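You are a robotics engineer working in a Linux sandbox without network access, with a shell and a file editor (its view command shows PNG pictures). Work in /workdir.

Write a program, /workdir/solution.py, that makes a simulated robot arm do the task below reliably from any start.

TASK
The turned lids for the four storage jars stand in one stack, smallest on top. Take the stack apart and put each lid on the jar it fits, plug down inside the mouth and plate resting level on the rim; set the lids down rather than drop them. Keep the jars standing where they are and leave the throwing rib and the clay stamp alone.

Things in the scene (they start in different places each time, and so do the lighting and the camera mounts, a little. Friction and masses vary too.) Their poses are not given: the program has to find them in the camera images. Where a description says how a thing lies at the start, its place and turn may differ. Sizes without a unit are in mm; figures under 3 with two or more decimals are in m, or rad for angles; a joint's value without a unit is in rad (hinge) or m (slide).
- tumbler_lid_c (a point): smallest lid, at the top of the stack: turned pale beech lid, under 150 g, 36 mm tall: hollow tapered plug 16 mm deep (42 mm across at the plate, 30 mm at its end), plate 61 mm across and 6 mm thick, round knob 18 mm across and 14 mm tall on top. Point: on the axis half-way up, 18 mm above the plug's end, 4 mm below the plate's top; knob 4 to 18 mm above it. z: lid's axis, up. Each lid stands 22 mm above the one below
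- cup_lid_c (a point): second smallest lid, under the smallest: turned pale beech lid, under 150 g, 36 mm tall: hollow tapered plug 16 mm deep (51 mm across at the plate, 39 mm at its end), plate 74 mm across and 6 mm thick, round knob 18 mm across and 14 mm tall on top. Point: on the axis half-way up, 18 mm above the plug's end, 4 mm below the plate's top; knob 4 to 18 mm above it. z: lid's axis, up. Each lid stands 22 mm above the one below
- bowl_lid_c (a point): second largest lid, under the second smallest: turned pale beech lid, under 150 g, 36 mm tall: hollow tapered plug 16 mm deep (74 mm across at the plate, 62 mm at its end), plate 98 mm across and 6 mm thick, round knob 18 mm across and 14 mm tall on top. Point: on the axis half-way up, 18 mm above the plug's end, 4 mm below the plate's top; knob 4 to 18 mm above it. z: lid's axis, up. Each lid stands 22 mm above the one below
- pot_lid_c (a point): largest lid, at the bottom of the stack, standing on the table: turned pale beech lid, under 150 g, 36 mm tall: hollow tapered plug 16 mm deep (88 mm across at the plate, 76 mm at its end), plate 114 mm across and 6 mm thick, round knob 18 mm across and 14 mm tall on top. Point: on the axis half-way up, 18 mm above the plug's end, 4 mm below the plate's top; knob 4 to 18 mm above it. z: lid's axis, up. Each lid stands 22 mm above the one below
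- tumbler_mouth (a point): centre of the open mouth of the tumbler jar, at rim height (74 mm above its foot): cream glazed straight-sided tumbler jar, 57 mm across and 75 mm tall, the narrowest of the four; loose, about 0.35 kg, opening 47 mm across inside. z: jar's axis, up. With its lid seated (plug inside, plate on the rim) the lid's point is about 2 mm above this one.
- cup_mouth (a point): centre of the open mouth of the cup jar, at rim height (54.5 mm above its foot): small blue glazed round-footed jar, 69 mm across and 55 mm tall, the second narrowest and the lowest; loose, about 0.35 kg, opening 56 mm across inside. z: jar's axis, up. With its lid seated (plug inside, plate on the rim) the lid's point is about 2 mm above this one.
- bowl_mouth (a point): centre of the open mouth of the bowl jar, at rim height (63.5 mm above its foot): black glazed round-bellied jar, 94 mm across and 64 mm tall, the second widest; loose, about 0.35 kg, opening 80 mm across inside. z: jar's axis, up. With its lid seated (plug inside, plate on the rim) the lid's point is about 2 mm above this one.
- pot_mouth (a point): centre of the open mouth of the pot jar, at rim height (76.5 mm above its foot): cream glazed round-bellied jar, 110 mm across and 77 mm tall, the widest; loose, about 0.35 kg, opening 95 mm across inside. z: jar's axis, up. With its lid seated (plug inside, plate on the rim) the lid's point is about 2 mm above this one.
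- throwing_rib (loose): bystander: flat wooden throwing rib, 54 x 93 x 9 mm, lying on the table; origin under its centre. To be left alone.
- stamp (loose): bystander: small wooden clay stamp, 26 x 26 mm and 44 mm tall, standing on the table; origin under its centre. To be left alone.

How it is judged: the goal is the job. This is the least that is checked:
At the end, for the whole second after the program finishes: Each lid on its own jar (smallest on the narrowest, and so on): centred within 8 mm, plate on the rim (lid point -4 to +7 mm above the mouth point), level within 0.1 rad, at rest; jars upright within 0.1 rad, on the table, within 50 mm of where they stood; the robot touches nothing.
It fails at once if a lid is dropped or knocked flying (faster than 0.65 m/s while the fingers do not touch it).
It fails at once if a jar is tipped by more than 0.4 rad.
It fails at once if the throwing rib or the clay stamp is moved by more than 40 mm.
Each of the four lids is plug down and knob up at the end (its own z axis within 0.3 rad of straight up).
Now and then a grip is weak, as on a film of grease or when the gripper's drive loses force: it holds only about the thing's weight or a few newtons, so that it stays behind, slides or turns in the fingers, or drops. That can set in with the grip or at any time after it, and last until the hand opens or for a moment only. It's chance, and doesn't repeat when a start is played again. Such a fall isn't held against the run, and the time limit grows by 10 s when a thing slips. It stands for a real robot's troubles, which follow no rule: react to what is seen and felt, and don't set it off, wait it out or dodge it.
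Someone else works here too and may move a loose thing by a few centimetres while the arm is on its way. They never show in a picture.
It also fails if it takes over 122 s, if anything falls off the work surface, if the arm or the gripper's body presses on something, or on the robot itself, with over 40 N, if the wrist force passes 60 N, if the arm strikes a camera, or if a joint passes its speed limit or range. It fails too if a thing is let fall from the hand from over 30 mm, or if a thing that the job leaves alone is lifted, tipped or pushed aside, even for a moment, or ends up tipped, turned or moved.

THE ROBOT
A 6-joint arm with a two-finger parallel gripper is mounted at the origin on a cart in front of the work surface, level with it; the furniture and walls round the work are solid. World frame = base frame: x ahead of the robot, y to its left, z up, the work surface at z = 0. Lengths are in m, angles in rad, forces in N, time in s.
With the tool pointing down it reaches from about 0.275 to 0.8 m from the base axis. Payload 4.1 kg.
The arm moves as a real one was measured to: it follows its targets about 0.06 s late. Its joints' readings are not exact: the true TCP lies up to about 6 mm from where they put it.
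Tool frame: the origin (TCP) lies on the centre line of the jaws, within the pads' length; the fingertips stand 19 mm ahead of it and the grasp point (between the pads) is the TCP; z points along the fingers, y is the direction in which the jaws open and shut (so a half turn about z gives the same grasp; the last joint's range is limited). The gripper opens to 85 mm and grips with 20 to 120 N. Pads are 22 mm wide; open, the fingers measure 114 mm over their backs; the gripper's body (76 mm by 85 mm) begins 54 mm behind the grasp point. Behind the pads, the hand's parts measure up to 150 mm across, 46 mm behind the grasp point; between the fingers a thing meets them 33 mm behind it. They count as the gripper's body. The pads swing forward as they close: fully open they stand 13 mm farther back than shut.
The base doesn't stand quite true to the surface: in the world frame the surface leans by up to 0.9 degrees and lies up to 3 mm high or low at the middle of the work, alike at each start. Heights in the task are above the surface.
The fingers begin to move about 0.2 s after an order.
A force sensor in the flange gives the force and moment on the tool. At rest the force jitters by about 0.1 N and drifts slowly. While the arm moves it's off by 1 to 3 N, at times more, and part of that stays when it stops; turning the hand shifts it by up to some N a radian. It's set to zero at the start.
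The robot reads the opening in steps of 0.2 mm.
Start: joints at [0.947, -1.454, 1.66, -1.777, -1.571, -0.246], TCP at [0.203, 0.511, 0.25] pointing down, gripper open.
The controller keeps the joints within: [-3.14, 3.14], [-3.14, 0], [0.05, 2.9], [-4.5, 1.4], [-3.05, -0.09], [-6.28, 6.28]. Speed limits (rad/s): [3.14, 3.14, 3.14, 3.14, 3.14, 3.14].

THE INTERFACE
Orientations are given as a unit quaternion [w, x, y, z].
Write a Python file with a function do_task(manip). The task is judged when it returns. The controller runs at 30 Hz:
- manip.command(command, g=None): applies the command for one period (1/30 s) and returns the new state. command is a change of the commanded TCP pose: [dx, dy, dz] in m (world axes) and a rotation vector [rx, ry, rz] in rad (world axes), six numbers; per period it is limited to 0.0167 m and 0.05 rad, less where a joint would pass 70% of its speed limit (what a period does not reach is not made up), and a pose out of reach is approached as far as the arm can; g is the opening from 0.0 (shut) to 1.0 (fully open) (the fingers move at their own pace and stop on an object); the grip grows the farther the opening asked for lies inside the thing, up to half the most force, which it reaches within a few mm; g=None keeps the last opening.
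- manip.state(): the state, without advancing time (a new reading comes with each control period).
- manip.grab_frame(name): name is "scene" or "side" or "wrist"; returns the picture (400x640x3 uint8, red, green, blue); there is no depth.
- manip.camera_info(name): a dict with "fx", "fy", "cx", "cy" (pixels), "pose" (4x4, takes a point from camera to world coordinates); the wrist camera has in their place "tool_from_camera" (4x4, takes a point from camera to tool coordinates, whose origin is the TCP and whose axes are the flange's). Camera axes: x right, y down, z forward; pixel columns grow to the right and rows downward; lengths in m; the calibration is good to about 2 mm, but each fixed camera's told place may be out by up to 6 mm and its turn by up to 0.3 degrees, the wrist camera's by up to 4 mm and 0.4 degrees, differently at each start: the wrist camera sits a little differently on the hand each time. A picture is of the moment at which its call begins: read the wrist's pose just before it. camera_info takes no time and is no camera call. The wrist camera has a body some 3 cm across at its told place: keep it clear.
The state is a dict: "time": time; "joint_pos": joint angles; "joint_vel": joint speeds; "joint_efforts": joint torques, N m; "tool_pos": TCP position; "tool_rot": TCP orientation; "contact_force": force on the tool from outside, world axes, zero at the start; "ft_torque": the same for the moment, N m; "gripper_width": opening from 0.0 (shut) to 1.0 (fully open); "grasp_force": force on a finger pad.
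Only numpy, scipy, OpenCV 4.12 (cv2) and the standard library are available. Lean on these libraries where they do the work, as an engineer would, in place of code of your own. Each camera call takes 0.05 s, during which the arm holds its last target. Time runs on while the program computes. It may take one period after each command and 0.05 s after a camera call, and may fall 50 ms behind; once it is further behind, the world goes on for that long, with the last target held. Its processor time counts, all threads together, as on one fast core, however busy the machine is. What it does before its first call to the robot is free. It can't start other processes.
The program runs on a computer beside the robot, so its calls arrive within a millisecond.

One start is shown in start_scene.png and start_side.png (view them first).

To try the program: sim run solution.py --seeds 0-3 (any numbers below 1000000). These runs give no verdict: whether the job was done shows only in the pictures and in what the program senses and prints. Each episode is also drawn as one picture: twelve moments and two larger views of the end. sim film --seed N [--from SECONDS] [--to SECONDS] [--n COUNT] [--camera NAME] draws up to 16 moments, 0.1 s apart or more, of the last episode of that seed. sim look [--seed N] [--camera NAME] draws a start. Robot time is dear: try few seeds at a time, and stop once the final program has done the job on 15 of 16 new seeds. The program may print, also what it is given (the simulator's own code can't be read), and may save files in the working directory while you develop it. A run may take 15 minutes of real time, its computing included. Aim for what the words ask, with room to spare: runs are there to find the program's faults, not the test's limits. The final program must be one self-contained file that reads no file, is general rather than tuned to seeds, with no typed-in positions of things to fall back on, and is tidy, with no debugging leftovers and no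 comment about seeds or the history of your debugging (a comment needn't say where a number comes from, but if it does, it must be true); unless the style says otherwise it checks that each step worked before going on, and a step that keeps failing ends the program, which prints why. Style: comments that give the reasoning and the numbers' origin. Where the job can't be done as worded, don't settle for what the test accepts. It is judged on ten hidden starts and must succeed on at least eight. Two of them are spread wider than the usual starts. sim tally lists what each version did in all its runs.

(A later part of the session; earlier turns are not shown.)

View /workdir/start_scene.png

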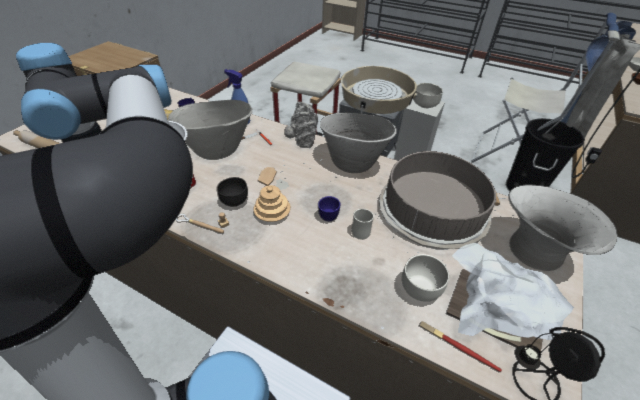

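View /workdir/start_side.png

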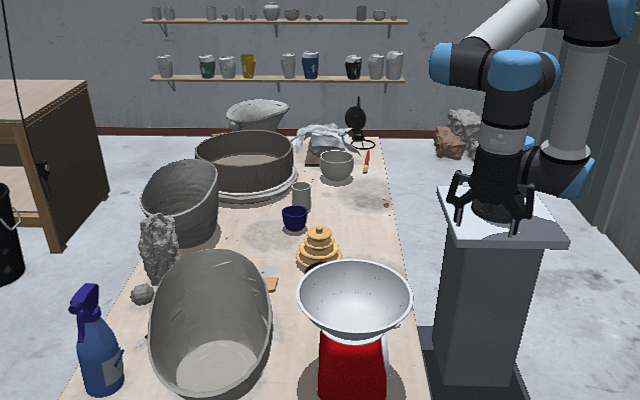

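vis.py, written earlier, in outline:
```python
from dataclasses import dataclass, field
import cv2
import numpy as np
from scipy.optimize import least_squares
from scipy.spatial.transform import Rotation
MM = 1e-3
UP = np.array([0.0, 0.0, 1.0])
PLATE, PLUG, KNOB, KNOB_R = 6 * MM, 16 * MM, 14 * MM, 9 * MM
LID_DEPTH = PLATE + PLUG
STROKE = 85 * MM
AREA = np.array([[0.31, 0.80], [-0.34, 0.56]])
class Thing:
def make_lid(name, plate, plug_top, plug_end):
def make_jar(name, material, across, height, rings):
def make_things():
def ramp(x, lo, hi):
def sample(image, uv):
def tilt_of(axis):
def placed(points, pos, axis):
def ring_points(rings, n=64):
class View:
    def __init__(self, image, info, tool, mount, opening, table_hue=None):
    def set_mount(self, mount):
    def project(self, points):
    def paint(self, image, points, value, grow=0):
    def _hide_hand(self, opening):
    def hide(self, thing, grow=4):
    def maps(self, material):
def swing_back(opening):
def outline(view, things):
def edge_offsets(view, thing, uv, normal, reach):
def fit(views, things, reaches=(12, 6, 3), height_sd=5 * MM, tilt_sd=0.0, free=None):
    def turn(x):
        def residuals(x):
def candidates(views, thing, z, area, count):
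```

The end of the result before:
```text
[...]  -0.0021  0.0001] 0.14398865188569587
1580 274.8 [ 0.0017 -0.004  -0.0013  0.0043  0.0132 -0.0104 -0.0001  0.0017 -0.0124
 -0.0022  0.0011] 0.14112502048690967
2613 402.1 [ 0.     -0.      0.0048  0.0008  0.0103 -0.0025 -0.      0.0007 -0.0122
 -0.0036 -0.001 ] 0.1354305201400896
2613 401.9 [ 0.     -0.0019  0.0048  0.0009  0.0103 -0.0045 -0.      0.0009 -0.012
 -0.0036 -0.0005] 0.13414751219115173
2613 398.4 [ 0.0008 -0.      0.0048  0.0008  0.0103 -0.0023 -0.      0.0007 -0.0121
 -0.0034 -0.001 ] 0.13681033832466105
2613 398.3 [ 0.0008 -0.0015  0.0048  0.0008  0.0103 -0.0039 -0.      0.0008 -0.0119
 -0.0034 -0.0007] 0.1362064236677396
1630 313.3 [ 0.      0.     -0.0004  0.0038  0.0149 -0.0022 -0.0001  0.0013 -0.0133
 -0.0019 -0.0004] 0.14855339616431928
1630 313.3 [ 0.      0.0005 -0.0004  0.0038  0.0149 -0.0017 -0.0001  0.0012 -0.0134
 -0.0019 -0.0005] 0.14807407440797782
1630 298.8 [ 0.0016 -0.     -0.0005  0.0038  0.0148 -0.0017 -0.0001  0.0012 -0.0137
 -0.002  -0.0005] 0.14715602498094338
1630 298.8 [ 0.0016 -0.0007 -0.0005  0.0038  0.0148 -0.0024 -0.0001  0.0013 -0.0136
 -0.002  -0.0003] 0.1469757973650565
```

```bash
cd /workdir; cat > ctl.py <<'E'


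class Failure(Exception):
    pass


class LostLid(Exception):
    pass


DT = 1 / 30
PINCH = 36 * MM


def tool_rotation(yaw, tilt):
    return Rotation.from_rotvec(tilt) * Rotation.from_euler("xz", [np.pi, yaw])


class Arm:
    def __init__(self, manip):
        self.manip = manip
        self.state = manip.state()
        self.pos = np.array(self.state["tool_pos"])
        x_axis = self.tool()[:3, 0]
        self.yaw = np.arctan2(x_axis[1], x_axis[0])
        self.tilt = np.zeros(3)
        self.rot = Rotation.from_matrix(self.tool()[:3, :3])
        self.jaws = STROKE
        self.holding = False
        self.info = manip.camera_info("wrist")
        self.mount = np.array(self.info["tool_from_camera"])
        self.table_hue = None

    def tool(self):
        pose = np.eye(4)
        pose[:3, :3] = Rotation.from_quat(self.state["tool_rot"], scalar_first=True).as_matrix()
        pose[:3, 3] = self.state["tool_pos"]
        return pose

    @property
    def opening(self):
        return self.state["gripper_width"] * STROKE

    def step(self, pos=None, yaw=None, tilt=None):
        pos = self.pos if pos is None else pos
        self.yaw = self.yaw if yaw is None else yaw
        self.tilt = self.tilt if tilt is None else tilt
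        rot = tool_rotation(self.yaw, self.tilt)
        self.state = self.manip.command(np.r_[pos - self.pos, (rot * self.rot.inv()).as_rotvec()], self.jaws / STROKE)
        self.pos, self.rot = pos, rot
        if self.holding and self.opening < 12 * MM:
            self.holding = False
            raise LostLid

    def move(self, pos, yaw=None, tilt=np.zeros(3), speed=0.42):
        start = np.r_[self.pos, self.yaw, self.tilt]
        delta = np.r_[pos, self.yaw if yaw is None else yaw, tilt] - start
        cruise = max(np.linalg.norm(delta[:3]) / speed, (abs(delta[3]) + np.linalg.norm(delta[4:])) / 1.4)
        n = max(1, int(np.ceil(cruise / DT)))
        window = np.hanning(min(n + 4, 9) + 2)[1:-1]
        for s in np.cumsum(np.convolve(np.ones(n) / n, window / window.sum())):
            x = start + s * delta
            self.step(x[:3], x[3], x[4:])

    def settle(self):
        for _ in range(12):
            self.step()
            if np.linalg.norm(self.state["tool_pos"] - self.pos) < 0.3 * MM and np.abs(self.state["joint_vel"]).max() < 0.02:
                return

    def look(self):
        self.settle()
        self.state = self.manip.state()
        view = View(self.manip.grab_frame("wrist"), self.info, self.tool(), self.mount, self.opening, self.table_hue)
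        self.table_hue = view.table_hue
        return view

    def set_jaws(self, opening):
        self.jaws = opening
        last = np.inf
        for k in range(45):
            self.step()
            if abs(self.opening - opening) < 1.5 * MM or (k > 9 and abs(self.opening - last) < 0.1 * MM):
                return
            last = self.opening

    def touch(self, direction, distance, speed=0.02, force=3.0):
        self.settle()
        start = self.pos
        rest = np.array(self.state["contact_force"])
        for s in np.arange(speed * DT, distance, speed * DT):
            self.step(start + s * direction)
            if (rest - self.state["contact_force"]) @ direction > force:
                contact = np.array(self.state["tool_pos"])
                self.step(contact)
                return contact
        return None


def do_task(manip):
    arm = Arm(manip)
    lids, jars = make_things()
    arm.move([0.27, 0.45, 0.36], 0.9)
    views = []
    for y in (0.31, 0.1, -0.11):
        arm.move([0.44, y, 0.39], 0.0, np.array([0, -0.25, 0]))
        views.append(arm.look())
    for j in jars:
        R = []
        for c in candidates(views, j, j.height, AREA, 2):
            j.pos = c
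            R.append((fit(views, [j], (8, 4, 3), height_sd=0.003), j.pos))
        j.pos = max(R, key=lambda r: r[0][1])[1]
        print(j.name, j.pos, R)
    c = candidates(views, lids[3], 0.03, AREA, 1)[0]
    for k, l in enumerate(lids):
        l.pos = np.r_[c[:2], LID_DEPTH * (4 - k)]
    print(fit(views, lids), lids[0].pos)
    for k, (lid, jar) in enumerate(zip(lids, jars)):
        d = jar.pos - lid.pos
        yaw = np.arctan2(d[1], d[0])
        arm.jaws = STROKE
        if k == 0:
            arm.move(lid.pos + 0.085 * UP, yaw - 1.2 * np.sign(yaw))
            print("look0", fit([arm.look()], lids[k:]), lid.pos)
        arm.move(np.r_[lid.pos[:2], 0.165], yaw)
        arm.move(lid.pos + 0.085 * UP, yaw)
        print("look1", fit([arm.look()], lids[k:], (25, 12, 6, 3)), lid.pos)
        arm.jaws = PINCH
        arm.move(lid.pos + 0.043 * UP)
        arm.set_jaws(PINCH)
        print("look2", fit([arm.look()], lids[k:]), lid.pos)
        arm.move(lid.pos + 0.027 * UP, speed=0.1)
        c = arm.touch(-UP, 0.025)
        print("touch", arm.state["time"], c - lid.pos)
        arm.move(c + 0.003 * UP)
        arm.set_jaws(0)
        print("grip", arm.opening, arm.state["grasp_force"])
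        arm.holding = True
        arm.move(np.r_[arm.pos[:2], 0.155], speed=0.2)
        u = np.array([np.cos(yaw), np.sin(yaw), 0])
        arm.move(np.r_[jar.pos[:2], 0.155] - 0.077 * u, speed=0.3)
        v = arm.look()
        lid.pos = arm.pos - 0.021 * UP
        print("held", fit([v], [lid]), (lid.pos - arm.pos) @ v.tool[:3, :3])
        off = lid.pos - arm.pos
        v.hide(lid)
        print("jar", jar.pos, fit([v], [jar], height_sd=0.001), jar.pos)
        arm.move(np.r_[(jar.pos - off)[:2], 0.155], speed=0.3)
        arm.move(jar.pos - off + 0.032 * UP, speed=0.2)
        arm.look()
        c = arm.touch(-UP, 0.045, 0.025)
        print("seat", arm.state["time"], c + off - jar.pos)
        arm.holding = False
        arm.set_jaws(PINCH)
        arm.jaws = STROKE
        lid.pos = c + off
        arm.move(np.r_[arm.pos[:2], 0.165])
        p = lid.pos
        print("check", fit([arm.look()], [lid], tilt_sd=0.1), lid.pos - p, lid.axis)
E
cat > rec.py <<'E'


import pickle as _pk, time as _tm
np.set_printoptions(precision=4, suppress=True)
_inner = do_task
class _Rec:
    def __init__(s, m): s.m = m; s.log = []; s.frames = []
    def command(s, c, g=None):
        st = s.m.command(c, g); s.log.append((st, np.array(c), g)); return st
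    def state(s): return s.m.state()
    def camera_info(s, n): return s.m.camera_info(n)
    def grab_frame(s, n):
        st = s.m.state(); im = s.m.grab_frame(n); s.frames.append((n, st, s.m.camera_info(n), im)); return im
def do_task(manip):
    r = _Rec(manip)
    try: _inner(r)
    finally:
        name = 'd/r_%d.pkl' % (_tm.time() * 1000 % 1e9)
        print('REC', name); _pk.dump((r.log, r.frames), open(name, 'wb'))
E
cat vis.py ctl.py rec.py > dev.py; sim run dev.py --seeds 1-3
```

```text
seed 1: ran (42.43 s, 0.5 s of it while the program computed)
  peaks (forces smoothed over 0.04 s; joint_speed as a share of its limit): {'wrist_N': 15.55, 'joint_speed': 0.54}
  printed:
    tumbler jar [ 0.5316 -0.0435  0.0774] [((0.5520833333333334, 106), array([ 0.5316, -0.0435,  0.0774])), ((0.29473684210526313, 28), array([ 0.692 , -0.0373,  0.0508]))]
    cup jar [0.5797 0.1083 0.0559] [((0.4207920792079208, 85), array([0.5797, 0.1083, 0.0559])), ((0.37623762376237624, 76), array([0.5769, 0.1094, 0.0537]))]
    bowl jar [0.6347 0.2139 0.0634] [((0.6134020618556701, 119), array([0.6347, 0.2139, 0.0634])), ((0.6134020618556701, 119), array([0.6345, 0.2138, 0.0636]))]
    pot jar [0.4161 0.0401 0.0802] [((0.5139664804469274, 92), array([0.4161, 0.0401, 0.0802])), ((0.11764705882352941, 8), array([ 0.6988, -0.0328,  0.082 ]))]
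    (0.7865168539325843, 140) [0.509  0.3424 0.0852]
    look0 (0.9782608695652174, 90) [0.5126 0.3442 0.0838]
    look1 (0.967741935483871, 90) [0.5174 0.3444 0.0846]
    look2 (0.9833333333333333, 59) [0.5175 0.3442 0.0849]
    touch 8.775 [0.0001 0.0001 0.0221]
    grip 0.014925761124121781 58.51209104061127
    held (0.918918918918919, 34) [-0.0004 -0.0022  0.0239]
    jar [ 0.5316 -0.0435  0.0774] (0.8125, 52) [ 0.5367 -0.0441  0.0775]
    seat 13.8083 [ 0.0002 -0.0001  0.0001]
    check (0.9848484848484849, 65) [-0.0001  0.0006 -0.002 ] [0.0005 0.0221 0.9998]
    look1 (0.967741935483871, 90) [0.5167 0.3447 0.0627]
    look2 (0.9166666666666666, 55) [0.5168 0.3446 0.0625]
    touch 17.825 [0.0002 0.     0.0228]
    grip 0.014925761124121781 58.5104101896286
    held (0.9459459459459459, 35) [ 0.0008 -0.0024  0.024 ]
    jar [0.5797 0.1083 0.0559] (0.71875, 46) [0.5858 0.1098 0.0588]
    seat 22.5917 [ 0.     -0.      0.0007]
    check (1.0, 66) [-0.0006  0.001  -0.0023] [0.002  0.0511 0.9987]
    look1 (0.9736842105263158, 74) [0.5149 0.345  0.0405]
    look2 (0.9285714285714286, 52) [0.5151 0.345  0.041 ]
    touch 26.4083 [0.0001 0.     0.0227]
    grip 0.014925761124121781 58.50873112678528
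    held (0.9473684210526315, 36) [ 0.0006 -0.0022  0.0249]
    jar [0.6347 0.2139 0.0634] (0.775, 31) [0.6424 0.2152 0.0639]
    seat 30.975 [0.0001 0.     0.0051]
    check (1.0, 66) [-0.0004  0.0001 -0.0007] [-0.0176  0.0008  0.9998]
    look1 (1.0, 66) [0.5189 0.3435 0.0196]
    look2 (1.0, 46) [0.519  0.3434 0.02  ]
    touch 35.0917 [0.0001 0.     0.022 ]
    grip 0.014925761124121781 58.50791037082672
    held (0.9736842105263158, 37) [ 0.0002 -0.0025  0.025 ]
    jar [0.4161 0.0401 0.0802] (0.7586206896551724, 22) [0.4217 0.0416 0.0765]
    seat 40.0917 [-0.0001 -0.      0.0023]
    check (1.0, 66) [-0.0004  0.0004 -0.0008] [-0.0088 -0.0017  1.    ]
    REC d/r_222514219.pkl
seed 2: stopped at 17.72 s: the program stopped with an error, or used up its computing time (17.72 s, 0.41 s of it while the program computed)
  peaks (forces smoothed over 0.04 s; joint_speed as a share of its limit): {'wrist_N': 17.64, 'joint_speed': 0.44}
  printed:
    Traceback (most recent call last):
      File "/workdir/dev.py", line 439, in do_task
        try: _inner(r)
             ~~~~~~^^^
      File "/workdir/dev.py", line 403, in do_task
        arm.move(np.r_[arm.pos[:2], 0.155], speed=0.2)
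        ~~~~~~~~^^^^^^^^^^^^^^^^^^^^^^^^^^^^^^^^^^^^^^
      File "/workdir/dev.py", line 326, in move
        self.step(x[:3], x[3], x[4:])
        ~~~~~~~~~^^^^^^^^^^^^^^^^^^^^
      File "/workdir/dev.py", line 316, in step
        raise LostLid
    program.LostLid
    tumbler jar [0.4631 0.1491 0.0707] [((0.7760416666666666, 149), array([0.4631, 0.1491, 0.0707])), ((0.30666666666666664, 23), array([0.6911, 0.1423, 0.0735]))]
    cup jar [0.5288 0.305  0.042 ] [((0.5660377358490566, 90), array([0.5288, 0.305 , 0.042 ])), ((0.58, 87), array([0.5296, 0.3055, 0.0567]))]
    bowl jar [0.6496 0.1392 0.0619] [((0.815028901734104, 141), array([0.6496, 0.1392, 0.062 ])), ((0.8208092485549133, 142), array([0.6496, 0.1392, 0.0619]))]
    pot jar [0.6442 0.288  0.0807] [((0.6595744680851063, 62), array([0.6442, 0.288 , 0.0807])), ((0.2909090909090909, 16), array([ 0.6859, -0.2294,  0.0758]))]
    (0.8518518518518519, 161) [ 0.4291 -0.1858  0.0825]
    look0 (0.967741935483871, 90) [ 0.4277 -0.1846  0.0807]
    look1 (0.9120879120879121, 83) [ 0.4331 -0.1864  0.0802]
    look2 (0.9508196721311475, 58) [ 0.433  -0.1866  0.0806]
    touch 7.9417 [ 0.0001 -0.      0.024 ]
    grip 0.014925761124121781 58.51285994052887
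    held (0.9459459459459459, 35) [-0.0007  0.001   0.0269]
    jar [0.4631 0.1491 0.0707] (0.84375, 54) [0.4683 0.1486 0.0768]
    seat 12.8417 [ 0.0002  0.     -0.0024]
    check (1.0, 66) [ 0.0003 -0.0002 -0.0017] [-0.0032 -0.0071  1.    ]
    look1 (0.978021978021978, 89) [ 0.4326 -0.1868  0.0593]
    look2 (0.9827586206896551, 57) [ 0.4325 -0.1868  0.0598]
    touch 16.7583 [ 0.0001 -0.0001  0.0228]
    grip 0.014925761124121781 58.50813031196594
    REC d/r_222487372.pkl
seed 3: stopped at 18.80 s: the program stopped with an error, or used up its computing time (18.8 s, 0.45 s of it while the program computed)
  peaks (forces smoothed over 0.04 s; joint_speed as a share of its limit): {'wrist_N': 11.55, 'joint_speed': 0.44}
  printed:
    Traceback (most recent call last):
      File "/workdir/dev.py", line 439, in do_task
        try: _inner(r)
             ~~~~~~^^^
      File "/workdir/dev.py", line 403, in do_task
        arm.move(np.r_[arm.pos[:2], 0.155], speed=0.2)
        ~~~~~~~~^^^^^^^^^^^^^^^^^^^^^^^^^^^^^^^^^^^^^^
      File "/workdir/dev.py", line 326, in move
        self.step(x[:3], x[3], x[4:])
        ~~~~~~~~~^^^^^^^^^^^^^^^^^^^^
      File "/workdir/dev.py", line 316, in step
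        raise LostLid
    program.LostLid
    tumbler jar [0.5759 0.1923 0.0789] [((0.46875, 90), array([0.5759, 0.1923, 0.0789])), ((0.18072289156626506, 15), array([ 0.6826, -0.0138,  0.0867]))]
    cup jar [ 0.4749 -0.1756  0.0563] [((0.6363636363636364, 84), array([ 0.4749, -0.1756,  0.0563])), ((0.6136363636363636, 81), array([ 0.4748, -0.1756,  0.0554]))]
    bowl jar [0.5658 0.3353 0.0622] [((0.7611940298507462, 102), array([0.5658, 0.3353, 0.0622])), ((0.7611940298507462, 102), array([0.5658, 0.3353, 0.0622]))]
    pot jar [0.4251 0.2453 0.0757] [((0.5099337748344371, 77), array([0.4251, 0.2453, 0.0757])), ((0.14925373134328357, 10), array([ 0.6888, -0.0362,  0.091 ]))]
    (0.6666666666666666, 168) [ 0.4719 -0.0447  0.0873]
    look0 (0.978021978021978, 89) [ 0.4697 -0.044   0.0849]
    look1 (0.9560439560439561, 87) [ 0.471  -0.0451  0.0842]
    look2 (1.0, 60) [ 0.4714 -0.0452  0.0843]
    touch 8.1833 [ 0.0001 -0.      0.0207]
    grip 0.015087997658079628 58.51512372493744
    held (0.9428571428571428, 33) [-0.0012  0.0003  0.0242]
    jar [0.5759 0.1923 0.0789] (0.8125, 52) [0.5788 0.1909 0.0797]
    seat 12.7167 [ 0.0001  0.     -0.0009]
    check (1.0, 66) [-0.0001 -0.0005 -0.0011] [-0.0103 -0.0323  0.9994]
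    look1 (0.9891304347826086, 91) [ 0.471  -0.0423  0.0628]
    look2 (0.9827586206896551, 57) [ 0.4712 -0.0425  0.0625]
    touch 17.8333 [ 0.0002 -0.0001  0.0208]
    grip 0.014925761124121781 58.50617051124573
    REC d/r_222492465.pkl
seed 1 drawn, picture: /workdir/pics/film_7_1.png
seed 2 drawn, picture: /workdir/pics/film_7_2.png
seed 3 drawn, picture: /workdir/pics/film_7_3.png
3 run
```

View /workdir/pics/film_7_1.png

```bash
cd /workdir; cat > tr.py <<'E'
import pickle,sys,numpy as np
np.set_printoptions(precision=1,suppress=True,linewidth=200)
L,F=pickle.load(open(sys.argv[1],'rb'))
for s,c,g in L:
    if float(sys.argv[2])<=s['time']<=float(sys.argv[3]): print('%.2f'%s['time'],s['tool_pos']*1e3,s['contact_force'],s['ft_torque']*100,'w %.1f f %.1f g %.1f'%(s['gripper_width']*85,s['grasp_force'],g*85))
E
cat > fr.py <<'E'
import pickle,sys,numpy as np,cv2
L,F=pickle.load(open(sys.argv[1],'rb'))
a,b=float(sys.argv[2]),float(sys.argv[3])
I=[cv2.putText(f[3][...,::-1].copy(),'%.1f'%f[1]['time'],(5,20),0,.7,(0,0,255),2) for f in F if a<=f[1]['time']<=b]
while len(I)%4: I.append(I[0]*0)
m=np.vstack([np.hstack(I[i:i+4]) for i in range(0,len(I),4)])
cv2.imwrite('m.png',cv2.resize(m,None,fx=.7,fy=.7,interpolation=cv2.INTER_AREA))
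E
python3 tr.py d/r_222487372.pkl 16.5 18; echo; python3 tr.py d/r_222492465.pkl 18.2 19; echo; python3 tr.py d/r_222514219.pkl 13.5 14.4; python3 fr.py d/r_222514219.pkl 6 50
```

View /workdir/m.png

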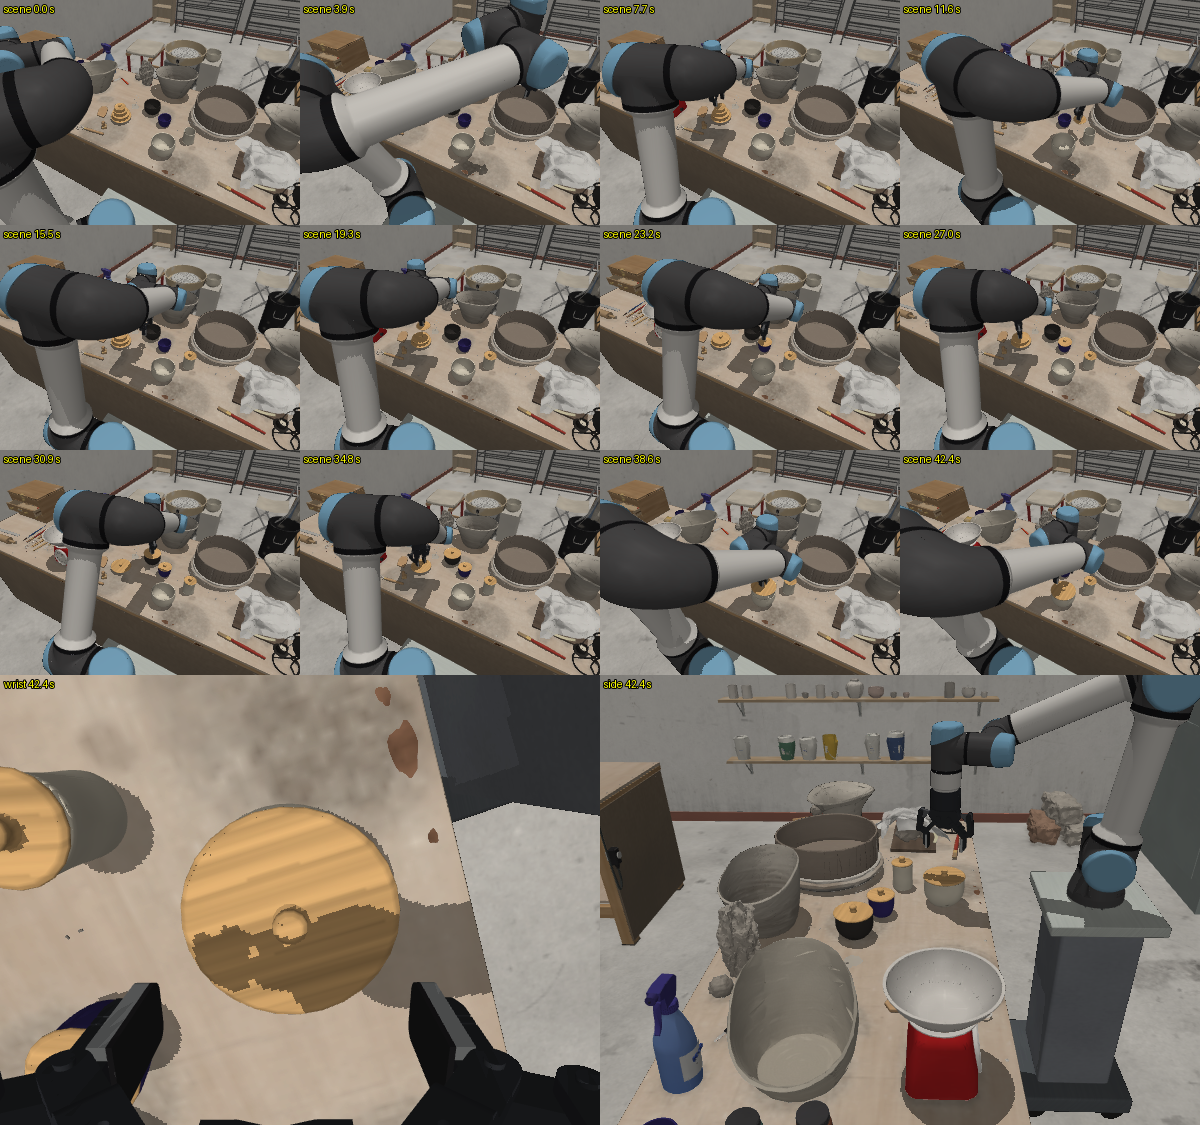

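```text
16.52 [ 432.5 -186.8   86.3] [ 0.4 -0.1  0.4] [ 0.9 -0.7 -0.1] w 36.0 f 0.0 g 36.0
16.56 [ 432.5 -186.8   85.8] [0.2 0.  0.4] [ 1.2 -0.1 -0.7] w 36.0 f 0.0 g 36.0
16.59 [ 432.5 -186.8   85.1] [0.2 0.1 0.4] [-1.3  1.   2.3] w 36.0 f 0.0 g 36.0
16.62 [ 432.5 -186.8   84.4] [-0.1  0.5 -0. ] [1.  0.6 0.4] w 36.0 f 0.0 g 36.0
16.66 [ 432.5 -186.7   83.7] [0.4 0.3 0. ] [-0.1 -0.1  2.6] w 36.0 f 0.0 g 36.0
16.69 [ 432.5 -186.8   83.1] [ 0.5 -0.1  1.4] [ -1.5 -17.4  -0.7] w 36.0 f 0.8 g 36.0
16.73 [ 432.6 -186.8   82.5] [-0.5  0.2  6.9] [15.9  3.2 -0.7] w 36.0 f 3.5 g 36.0
16.76 [ 432.8 -186.9   82.2] [-1.2  0.4  9.8] [23.7 25.7  0.5] w 36.0 f 5.3 g 36.0
16.79 [ 432.8 -186.9   82.5] [-0.4  0.2  4.1] [16.8 13.5 -0.2] w 36.0 f 2.1 g 36.0
16.82 [ 432.7 -186.9   82.8] [-0.3  0.1  1.3] [ 6.2 -0.4  2. ] w 36.0 f 0.7 g 36.0
16.86 [ 432.7 -186.8   83.3] [-0.1 -0.3 -0.4] [ 2.  -0.8 -0.8] w 36.0 f 0.0 g 36.0
16.89 [ 432.6 -186.8   84.1] [-0.3 -0.4  0.3] [ 1.4 -0.7 -0.7] w 36.0 f 0.0 g 36.0
16.93 [ 432.6 -186.8   84.9] [-0.2 -0.1  0.7] [3.8 0.5 0. ] w 36.0 f 0.0 g 36.0
16.96 [ 432.7 -186.9   85.4] [0.2 0.2 0.4] [ 0.1 -0.9  0.2] w 36.0 f 0.0 g 0.0
16.99 [ 432.7 -186.9   85.6] [ 0.3 -0.1  0.1] [ 1.3 -0.  -1.2] w 36.0 f 0.0 g 0.0
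17.02 [ 432.7 -186.9   85.6] [ 0.2  0.  -0.3] [ 0.7  1.1 -0.3] w 36.0 f 0.0 g 0.0
17.06 [ 432.7 -186.9   85.6] [ 0.3 -0.  -0.2] [ 1.6 -0.2 -0.8] w 36.0 f 0.0 g 0.0
17.09 [ 432.7 -186.9   85.6] [ 0.1 -0.  -0.2] [1.2 0.7 0.2] w 36.0 f 0.0 g 0.0
17.12 [ 432.6 -186.8   85.6] [ 0.2 -0.  -0.5] [1.1 0.3 1. ] w 36.0 f 0.0 g 0.0
17.16 [ 432.6 -186.8   85.5] [ 0.2 -0.  -0.3] [1.3 0.1 1.4] w 32.4 f 0.0 g 0.0
17.19 [ 432.6 -186.8   85.5] [ 0.2 -0.  -0.3] [1.  0.5 0.1] w 27.7 f 0.0 g 0.0
17.23 [ 432.6 -186.8   85.5] [ 0.3  0.2 -0.3] [ 0.1 -1.1  1. ] w 22.7 f 0.0 g 0.0
17.26 [ 432.6 -186.8   85.5] [-0.5  0.   0.2] [-0.4 10.4 -0.4] w 17.8 f 0.5 g 0.0
17.29 [ 432.7 -186.9   85.6] [0.5 0.2 1.6] [ 1.5 -8.  -1.6] w 15.1 f 58.8 g 0.0
17.32 [ 432.7 -186.9   85.6] [0.4 0.2 1.4] [ 1.4 -5.7  1.9] w 14.9 f 58.5 g 0.0
17.36 [ 432.7 -186.9   85.6] [0.2 0.2 1.6] [ 2.8 -5.3 -0.1] w 14.9 f 58.5 g 0.0
17.39 [ 432.7 -186.9   85.6] [0.4 0.1 1.2] [ 0.3 -9.5 -0.3] w 14.9 f 58.5 g 0.0
17.43 [ 432.7 -186.9   85.7] [ 0.3  0.1 -0. ] [ 0.  -6.4 -0.1] w 14.9 f 58.5 g 0.0
17.46 [ 432.6 -186.8   86.1] [ 0.2  0.1 -2. ] [0.5 1.9 0.7] w 14.9 f 58.5 g 0.0
17.49 [ 432.5 -186.7   87.1] [ 0.3 -0.2 -2.4] [ 0.4  0.7 -0. ] w 14.9 f 58.5 g 0.0
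17.52 [ 432.4 -186.7   89. ] [-0.2  0.5 -2.4] [ 1.2  3.4 -0.9] w 15.4 f 49.4 g 0.0
17.56 [ 432.4 -186.6   92.2] [ 0.6  0.4 -2. ] [1.7 2.  1.2] w 16.9 f 14.2 g 0.0
17.59 [ 432.4 -186.6   96.5] [ 1.3  0.3 -1.6] [ 1.9  0.8 -0.1] w 17.5 f 4.5 g 0.0
17.62 [ 432.4 -186.7  101.8] [ 0.2 -0.4 -0.4] [0.  1.5 0.2] w 17.7 f 2.0 g 0.0
17.66 [ 432.5 -186.7  107.8] [-0.6 -0.4 -0.4] [ 0.3 -0.4 -0.2] w 17.5 f 0.0 g 0.0
17.69 [ 432.5 -186.8  114.2] [ 0.  -0.2 -0.1] [-0.  -2.7  0.5] w 13.5 f 0.0 g 0.0
17.73 [ 432.6 -186.8  120.6] [-0.1 -0.5 -0.8] [ 1.4 -1.1 -0.1] w 8.1 f 0.0 g 0.0

18.20 [471.4 -42.6  86.3] [-1.3 -2.5 -0.2] [-2.8  1.1 -0.5] w 36.0 f 0.0 g 0.0
18.23 [471.4 -42.6  86.4] [-1.3 -2.6 -0.5] [-3.5  2.8 -0.2] w 32.4 f 0.0 g 0.0
18.27 [471.4 -42.6  86.3] [-1.2 -2.6 -0.4] [-2.4  1.5 -1.1] w 27.7 f 0.0 g 0.0
18.30 [471.4 -42.6  86.3] [-1.2 -2.5 -0.7] [-2.9  2.  -1.3] w 22.7 f 0.0 g 0.0
18.33 [471.4 -42.6  86.3] [-0.3 -2.2 -0.2] [ -2.4 -22.9   0.6] w 17.8 f 1.0 g 0.0
18.37 [471.4 -42.6  86.4] [-1.9 -2.5  1.6] [-0.2 16.9 -0.8] w 15.1 f 58.4 g 0.0
18.40 [471.4 -42.6  86.4] [-1.8 -2.6  1.3] [-0.8 17.  -0.1] w 14.9 f 58.5 g 0.0
18.43 [471.5 -42.6  86.4] [-1.6 -2.6  1.3] [-2.5 15.5  1.1] w 14.9 f 58.5 g 0.0
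18.47 [471.5 -42.6  86.4] [-1.7 -2.6  1. ] [-1.9 13.6 -0.9] w 14.9 f 58.5 g 0.0
18.50 [471.4 -42.5  86.5] [-1.3 -2.6 -0.1] [-3.6  8.1 -0.8] w 14.9 f 58.5 g 0.0
18.53 [471.3 -42.5  86.9] [-0.8 -2.5 -1.7] [-2.5  1.5 -1. ] w 14.9 f 58.5 g 0.0
18.57 [471.2 -42.5  87.8] [-1.  -2.2 -2. ] [-2.3  1.1 -0.6] w 14.9 f 58.4 g 0.0
18.60 [471.2 -42.5  89.8] [-1.  -1.7 -2.6] [-2.3  2.6 -1.8] w 15.4 f 49.3 g 0.0
18.63 [471.1 -42.5  92.9] [-1.4 -2.3 -2.4] [-1.4  1.9 -1.9] w 16.9 f 14.1 g 0.0
18.67 [471.1 -42.5  97.2] [-2.2 -1.6 -2.1] [-1.8  2.  -2.6] w 17.5 f 5.6 g 0.0
18.70 [471.1 -42.5 102.4] [-2.1 -1.3 -2.4] [-2.5 -0.1 -2. ] w 17.5 f 3.6 g 0.0
18.73 [471.2 -42.5 108.4] [-0.8 -2.  -1.8] [-2.3 -0.5 -0.4] w 17.5 f 1.9 g 0.0
18.77 [471.3 -42.5 114.6] [-1.8 -1.9 -0.7] [-1.8 -0.9  1.2] w 15.7 f 0.0 g 0.0
18.80 [471.4 -42.5 120.9] [-1.3 -2.1 -0.7] [-2.  -0.1 -0.4] w 10.4 f 0.0 g 0.0

13.51 [534.4 -44.5 107.9] [-6.4  5.9  0.3] [  1.2   4.3 -10.5] w 14.9 f 58.5 g 0.0
13.54 [534.4 -44.6 107.1] [-6.4  5.8 -0. ] [  3.    3.2 -14. ] w 14.9 f 58.5 g 0.0
13.57 [534.4 -44.6 106.2] [-6.5  5.5 -0.1] [  3.5   1.3 -11.9] w 14.9 f 58.5 g 0.0
13.61 [534.5 -44.6 105.4] [-6.2  5.5 -0.3] [  3.    2.4 -13.3] w 14.9 f 58.5 g 0.0
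13.64 [534.5 -44.6 104.6] [-6.3  5.7 -0.5] [  2.2   3.  -13.1] w 14.9 f 58.5 g 0.0
13.68 [534.5 -44.6 103.7] [-6.3  5.6 -0.1] [  4.5   4.  -13.3] w 14.9 f 58.5 g 0.0
13.71 [534.4 -44.6 102.9] [-6.5  5.8 -0.4] [  2.8   3.5 -12.2] w 14.9 f 58.5 g 0.0
13.74 [534.5 -44.6 102.1] [-6.3  5.1  2.7] [ -5.6   4.9 -13.1] w 14.9 f 58.8 g 0.0
13.78 [534.6 -44.7 101.5] [-10.7   5.9  16.8] [  6.7 129.6 -13.9] w 14.9 f 60.4 g 0.0
13.81 [534.8 -44.8 101.4] [-10.9   6.4  17. ] [ 22.6 130.8 -12.8] w 14.9 f 60.4 g 0.0
13.84 [534.9 -44.8 101.7] [-6.2  5.1  3.5] [-11.7  -2.4 -15.2] w 14.9 f 59.0 g 36.0
13.88 [534.9 -44.8 101.8] [-5.9  5.3  2.8] [ -3.9  -8.2 -12.9] w 14.9 f 58.9 g 36.0
13.91 [534.9 -44.8 101.9] [-5.9  5.3  2.7] [ -7.9  -9.1 -15.1] w 14.9 f 58.9 g 36.0
13.94 [534.9 -44.8 101.8] [-5.8  5.3  2.8] [-10.7 -16.5 -13.9] w 14.9 f 58.9 g 36.0
13.97 [534.9 -44.8 101.9] [-5.5  5.2  3.1] [ -6.9 -16.  -14.6] w 14.9 f 58.9 g 36.0
14.01 [534.9 -44.8 101.8] [-5.8  5.4  3. ] [ -8.2 -17.8 -14.4] w 14.9 f 58.9 g 36.0
14.04 [534.8 -44.8 101.7] [-6.4  5.8  0.2] [  4.1   5.8 -11.7] w 18.5 f 0.0 g 36.0
14.07 [534.7 -44.7 101.6] [-6.4  6.2  0. ] [  3.8   4.5 -12.8] w 23.4 f 0.0 g 36.0
14.11 [534.6 -44.7 101.5] [-6.5  5.8  0.1] [  4.1   4.5 -13.1] w 28.2 f 0.0 g 36.0
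14.14 [534.6 -44.7 101.5] [-6.7  5.9  0.1] [  4.1   4.6 -13.2] w 33.3 f 0.0 g 36.0
14.18 [534.7 -44.7 101.5] [-6.4  6.   0. ] [  4.8   2.6 -13.5] w 35.7 f 0.0 g 36.0
14.21 [534.6 -44.7 101.5] [-6.5  6.  -0. ] [  4.6   3.5 -12.6] w 36.0 f 0.0 g 85.0
14.24 [534.6 -44.7 101.7] [-6.4  6.1 -0.5] [  4.3   3.3 -11.4] w 36.0 f 0.0 g 85.0
14.28 [534.5 -44.7 102.5] [-6.7  5.8 -1.2] [  3.2   4.2 -12.3] w 36.0 f 0.0 g 85.0
14.31 [534.3 -44.6 104.5] [-6.4  5.6 -2.4] [  4.1   5.  -11.4] w 36.0 f 0.0 g 85.0
14.34 [534.2 -44.6 108.5] [-7.   5.6 -2.6] [  4.6   3.3 -12.1] w 36.0 f 0.0 g 85.0
14.38 [534.1 -44.6 114.7] [-6.9  5.6 -2.4] [  5.7   3.  -12.3] w 36.0 f 0.0 g 85.0
```

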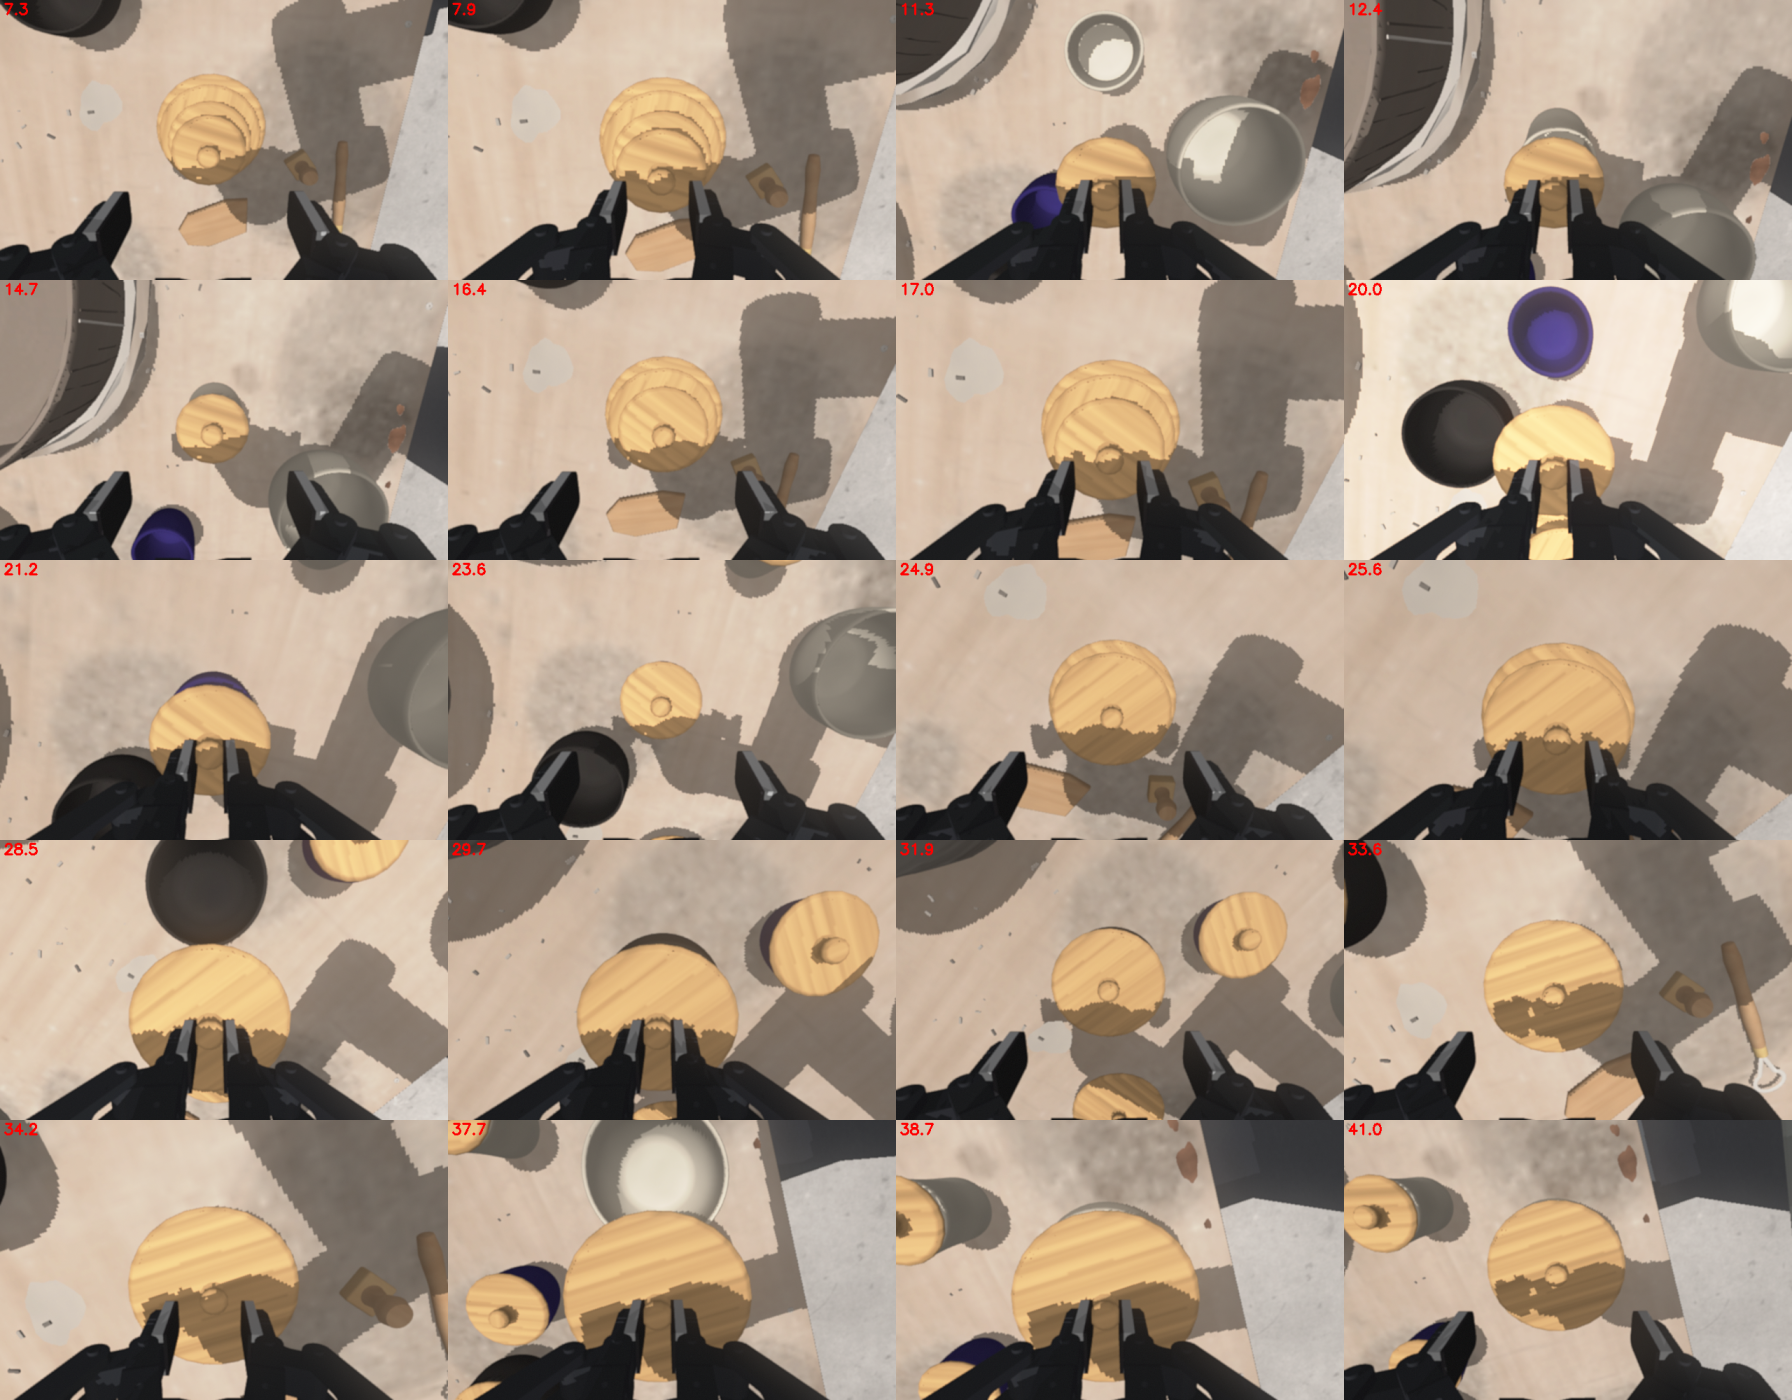

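```bash
cd /workdir; python3 tr.py d/r_222514219.pkl 30.3 31.3 | awk 'NR%2'; cat > t3.py <<'E'
from vis import *
import pickle,glob,time
np.set_printoptions(precision=1,suppress=True)
def tool(s):
    T=np.eye(4);T[:3,:3]=Rotation.from_quat(s['tool_rot'],scalar_first=True).as_matrix();T[:3,3]=s['tool_pos'];return T
rows=[]
for f in sorted(glob.glob('d/r_*')):
    o=pickle.load(open(f,'rb'))[1][:3]
    V=[];h=None
    for c,s,i,im in o:
        m=i['tool_from_camera'].copy();m[:3,:3]=Rotation.from_rotvec([0,0,.013]).as_matrix()@m[:3,:3]
        V.append(View(im,i,tool(s),m,s['gripper_width']*STROKE,h));h=V[0].table_hue
    lids,jars=make_things()
    for j in jars: j.pos=candidates(V,j,j.height,AREA,1)[0]
    c=candidates(V,lids[3],.03,AREA,1)[0]
    for k,l in enumerate(lids): l.pos=np.r_[c[:2],LID_DEPTH*(4-k)]
    for g in [[j] for j in jars]+[lids]:
        for it in range(4):
            r=fit(V,g,(8,4,3),height_sd=.02)
            e=[]
            for v in V:
                for t,(b,uv,n) in zip(g,outline(v,g)):
                    if len(uv):
                        off,ok=edge_offsets(v,t,uv,n,4); e.append(np.c_[off*((t.pos-v.eye)@v.pose[:3,2])/384*1e3,b[:,2]*1e3][ok])
            e=np.vstack(e);d=np.median(e[:,0])
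            for t in g: t.parts=[np.array(p)+[d*MM,0] for p in t.parts]
        print(g[0].name,np.round(r,2),g[0].pos*1e3,'r0',g[0].parts[0][0][0]*1e3,{round(z):np.median(e[e[:,1]==z,0]).round(1).item() for z in np.unique(e[:,1])})
    xs=np.arange(.25,.9,.004);ys=np.arange(-.45,.65,.004)
    G=np.stack(np.broadcast_arrays(xs[:,None],ys[None],0.),-1)
    H=[];free=0
    for v in V:
        uv=v.project(G);hu=sample(cv2.GaussianBlur(v.hue,(0,0),1.5),uv);ok=sample(v.clear,uv)>.99
        free=free|(ok&(hu>-.045)&(hu<.08));H.append(np.clip(hu*800+128,0,255)*ok)
    rows.append(np.hstack(H[::2]+[free*255])[::-1,::-1])
cv2.imwrite('m.png',cv2.resize(np.vstack(rows).astype(np.uint8),None,fx=2,fy=2))
E
python3 t3.py
```

View /workdir/m.png

```text
30.31 [640.3 214.2 109.4] [-6.9  2.9 -0.7] [ 2.7  3.5 -6.7] w 14.9 f 58.6 g 0.0
30.38 [640.3 214.1 107.7] [-6.4  3.1 -0.3] [ 2.   4.5 -6.5] w 14.9 f 58.6 g 0.0
30.44 [640.3 214.1 106.1] [-6.1  3.1 -0.4] [ 1.   4.7 -8.6] w 14.9 f 58.6 g 0.0
30.51 [640.3 214.2 104.4] [-6.4  2.9 -0.7] [ 2.1  4.2 -6.8] w 14.9 f 58.6 g 0.0
30.57 [640.3 214.2 102.7] [-6.3  2.7 -0.8] [ 0.3  2.2 -7.3] w 14.9 f 58.6 g 0.0
30.64 [640.3 214.1 101.1] [-7.   2.9 -0.4] [ 0.9  3.1 -9.3] w 14.9 f 58.6 g 0.0
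30.71 [640.3 214.1  99.4] [-7.1  2.9 -0.3] [ 0.7  3.  -8. ] w 14.9 f 58.6 g 0.0
30.77 [640.3 214.1  97.7] [-7.5  3.  -0.5] [ 2.5  2.2 -7.2] w 14.9 f 58.6 g 0.0
30.84 [640.3 214.1  96. ] [-6.6  2.8 -0.5] [ 3.5  3.8 -8.9] w 14.9 f 58.6 g 0.0
30.91 [640.3 214.1  94.4] [-6.5  2.7 -0.1] [ 1.4  7.3 -8.7] w 14.9 f 58.6 g 0.0
30.98 [640.6 214.2  93.8] [-10.8   1.9  13.2] [-25.3 114.1 -11.3] w 14.9 f 60.0 g 0.0
31.04 [640.6 214.2  94.2] [-7.2  2.5  2. ] [-1.7 10.5 -9.3] w 14.9 f 58.8 g 36.0
31.11 [640.6 214.2  94.2] [-6.9  2.8  2.4] [ 3.3  1.9 -9.2] w 14.9 f 58.9 g 36.0
31.18 [640.6 214.2  94.2] [-6.9  2.9  2.7] [ 3.4  3.8 -9.4] w 14.9 f 58.9 g 36.0
31.24 [640.5 214.2  93.9] [-7.   2.6  0.2] [ 0.6  4.7 -6.1] w 23.2 f 0.0 g 36.0
tumbler jar [  0.9 181. ] [464.3 150.4  72.2] r0 26.724372272972364 {0: 0.0}
cup jar [  0.8 129. ] [531.3 306.3  43.7] r0 33.869703059575066 {-46: -0.1, -32: 0.1, -16: -0.3, -2: 0.3}
bowl jar [  1. 169.] [649.5 138.6  63.3] r0 44.06447380069453 {-50: -0.2, -34: 0.1, -18: -0.1, -1: -0.0}
pot jar [ 0.8 80. ] [647.6 288.3  78.1] r0 51.667825196947675 {0: 0.2}
tumbler lid [  0.9 174. ] [ 426.8 -182.8   84.1] r0 28.830784708870983 {-5: -0.5, -1: -0.0}
tumbler jar [  0.7 141. ] [576.9 192.4  78.2] r0 26.658046214679388 {0: 0.1}
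cup jar [  0.9 114. ] [ 473.  -175.1   51. ] r0 34.69171195573967 {-32: 2.1, -16: 0.0, -2: -0.1}
bowl jar [  1. 129.] [567.6 334.5  65.4] r0 44.06373149737461 {-34: 0.7, -18: -0.6, -1: 0.1}
pot jar [  0.8 122. ] [425.7 247.8  78.1] r0 51.18580699247376 {0: -0.0}
tumbler lid [  0.9 249. ] [469.3 -42.4  89.1] r0 28.543803740510754 {-5: 0.0, -1: -0.1}
tumbler jar [  0.8 161. ] [529.6 -43.2  75.5] r0 26.57075414705233 {0: 0.0}
cup jar [  0.8 170. ] [578.6 109.4  53.7] r0 34.746415295887026 {-32: 2.0, -16: -0.3, -2: 0.0}
bowl jar [  1. 191.] [636.4 213.2  65. ] r0 44.34049692592211 {-50: 0.1, -34: 0.0, -18: -0.5, -1: -0.0}
pot jar [  0.9 154. ] [414.8  42.3  77.2] r0 51.187570675470845 {0: 0.0}
tumbler lid [  1. 169.] [511.1 343.2  88.2] r0 28.543620132307556 {-5: -0.5, -1: -0.1}
```

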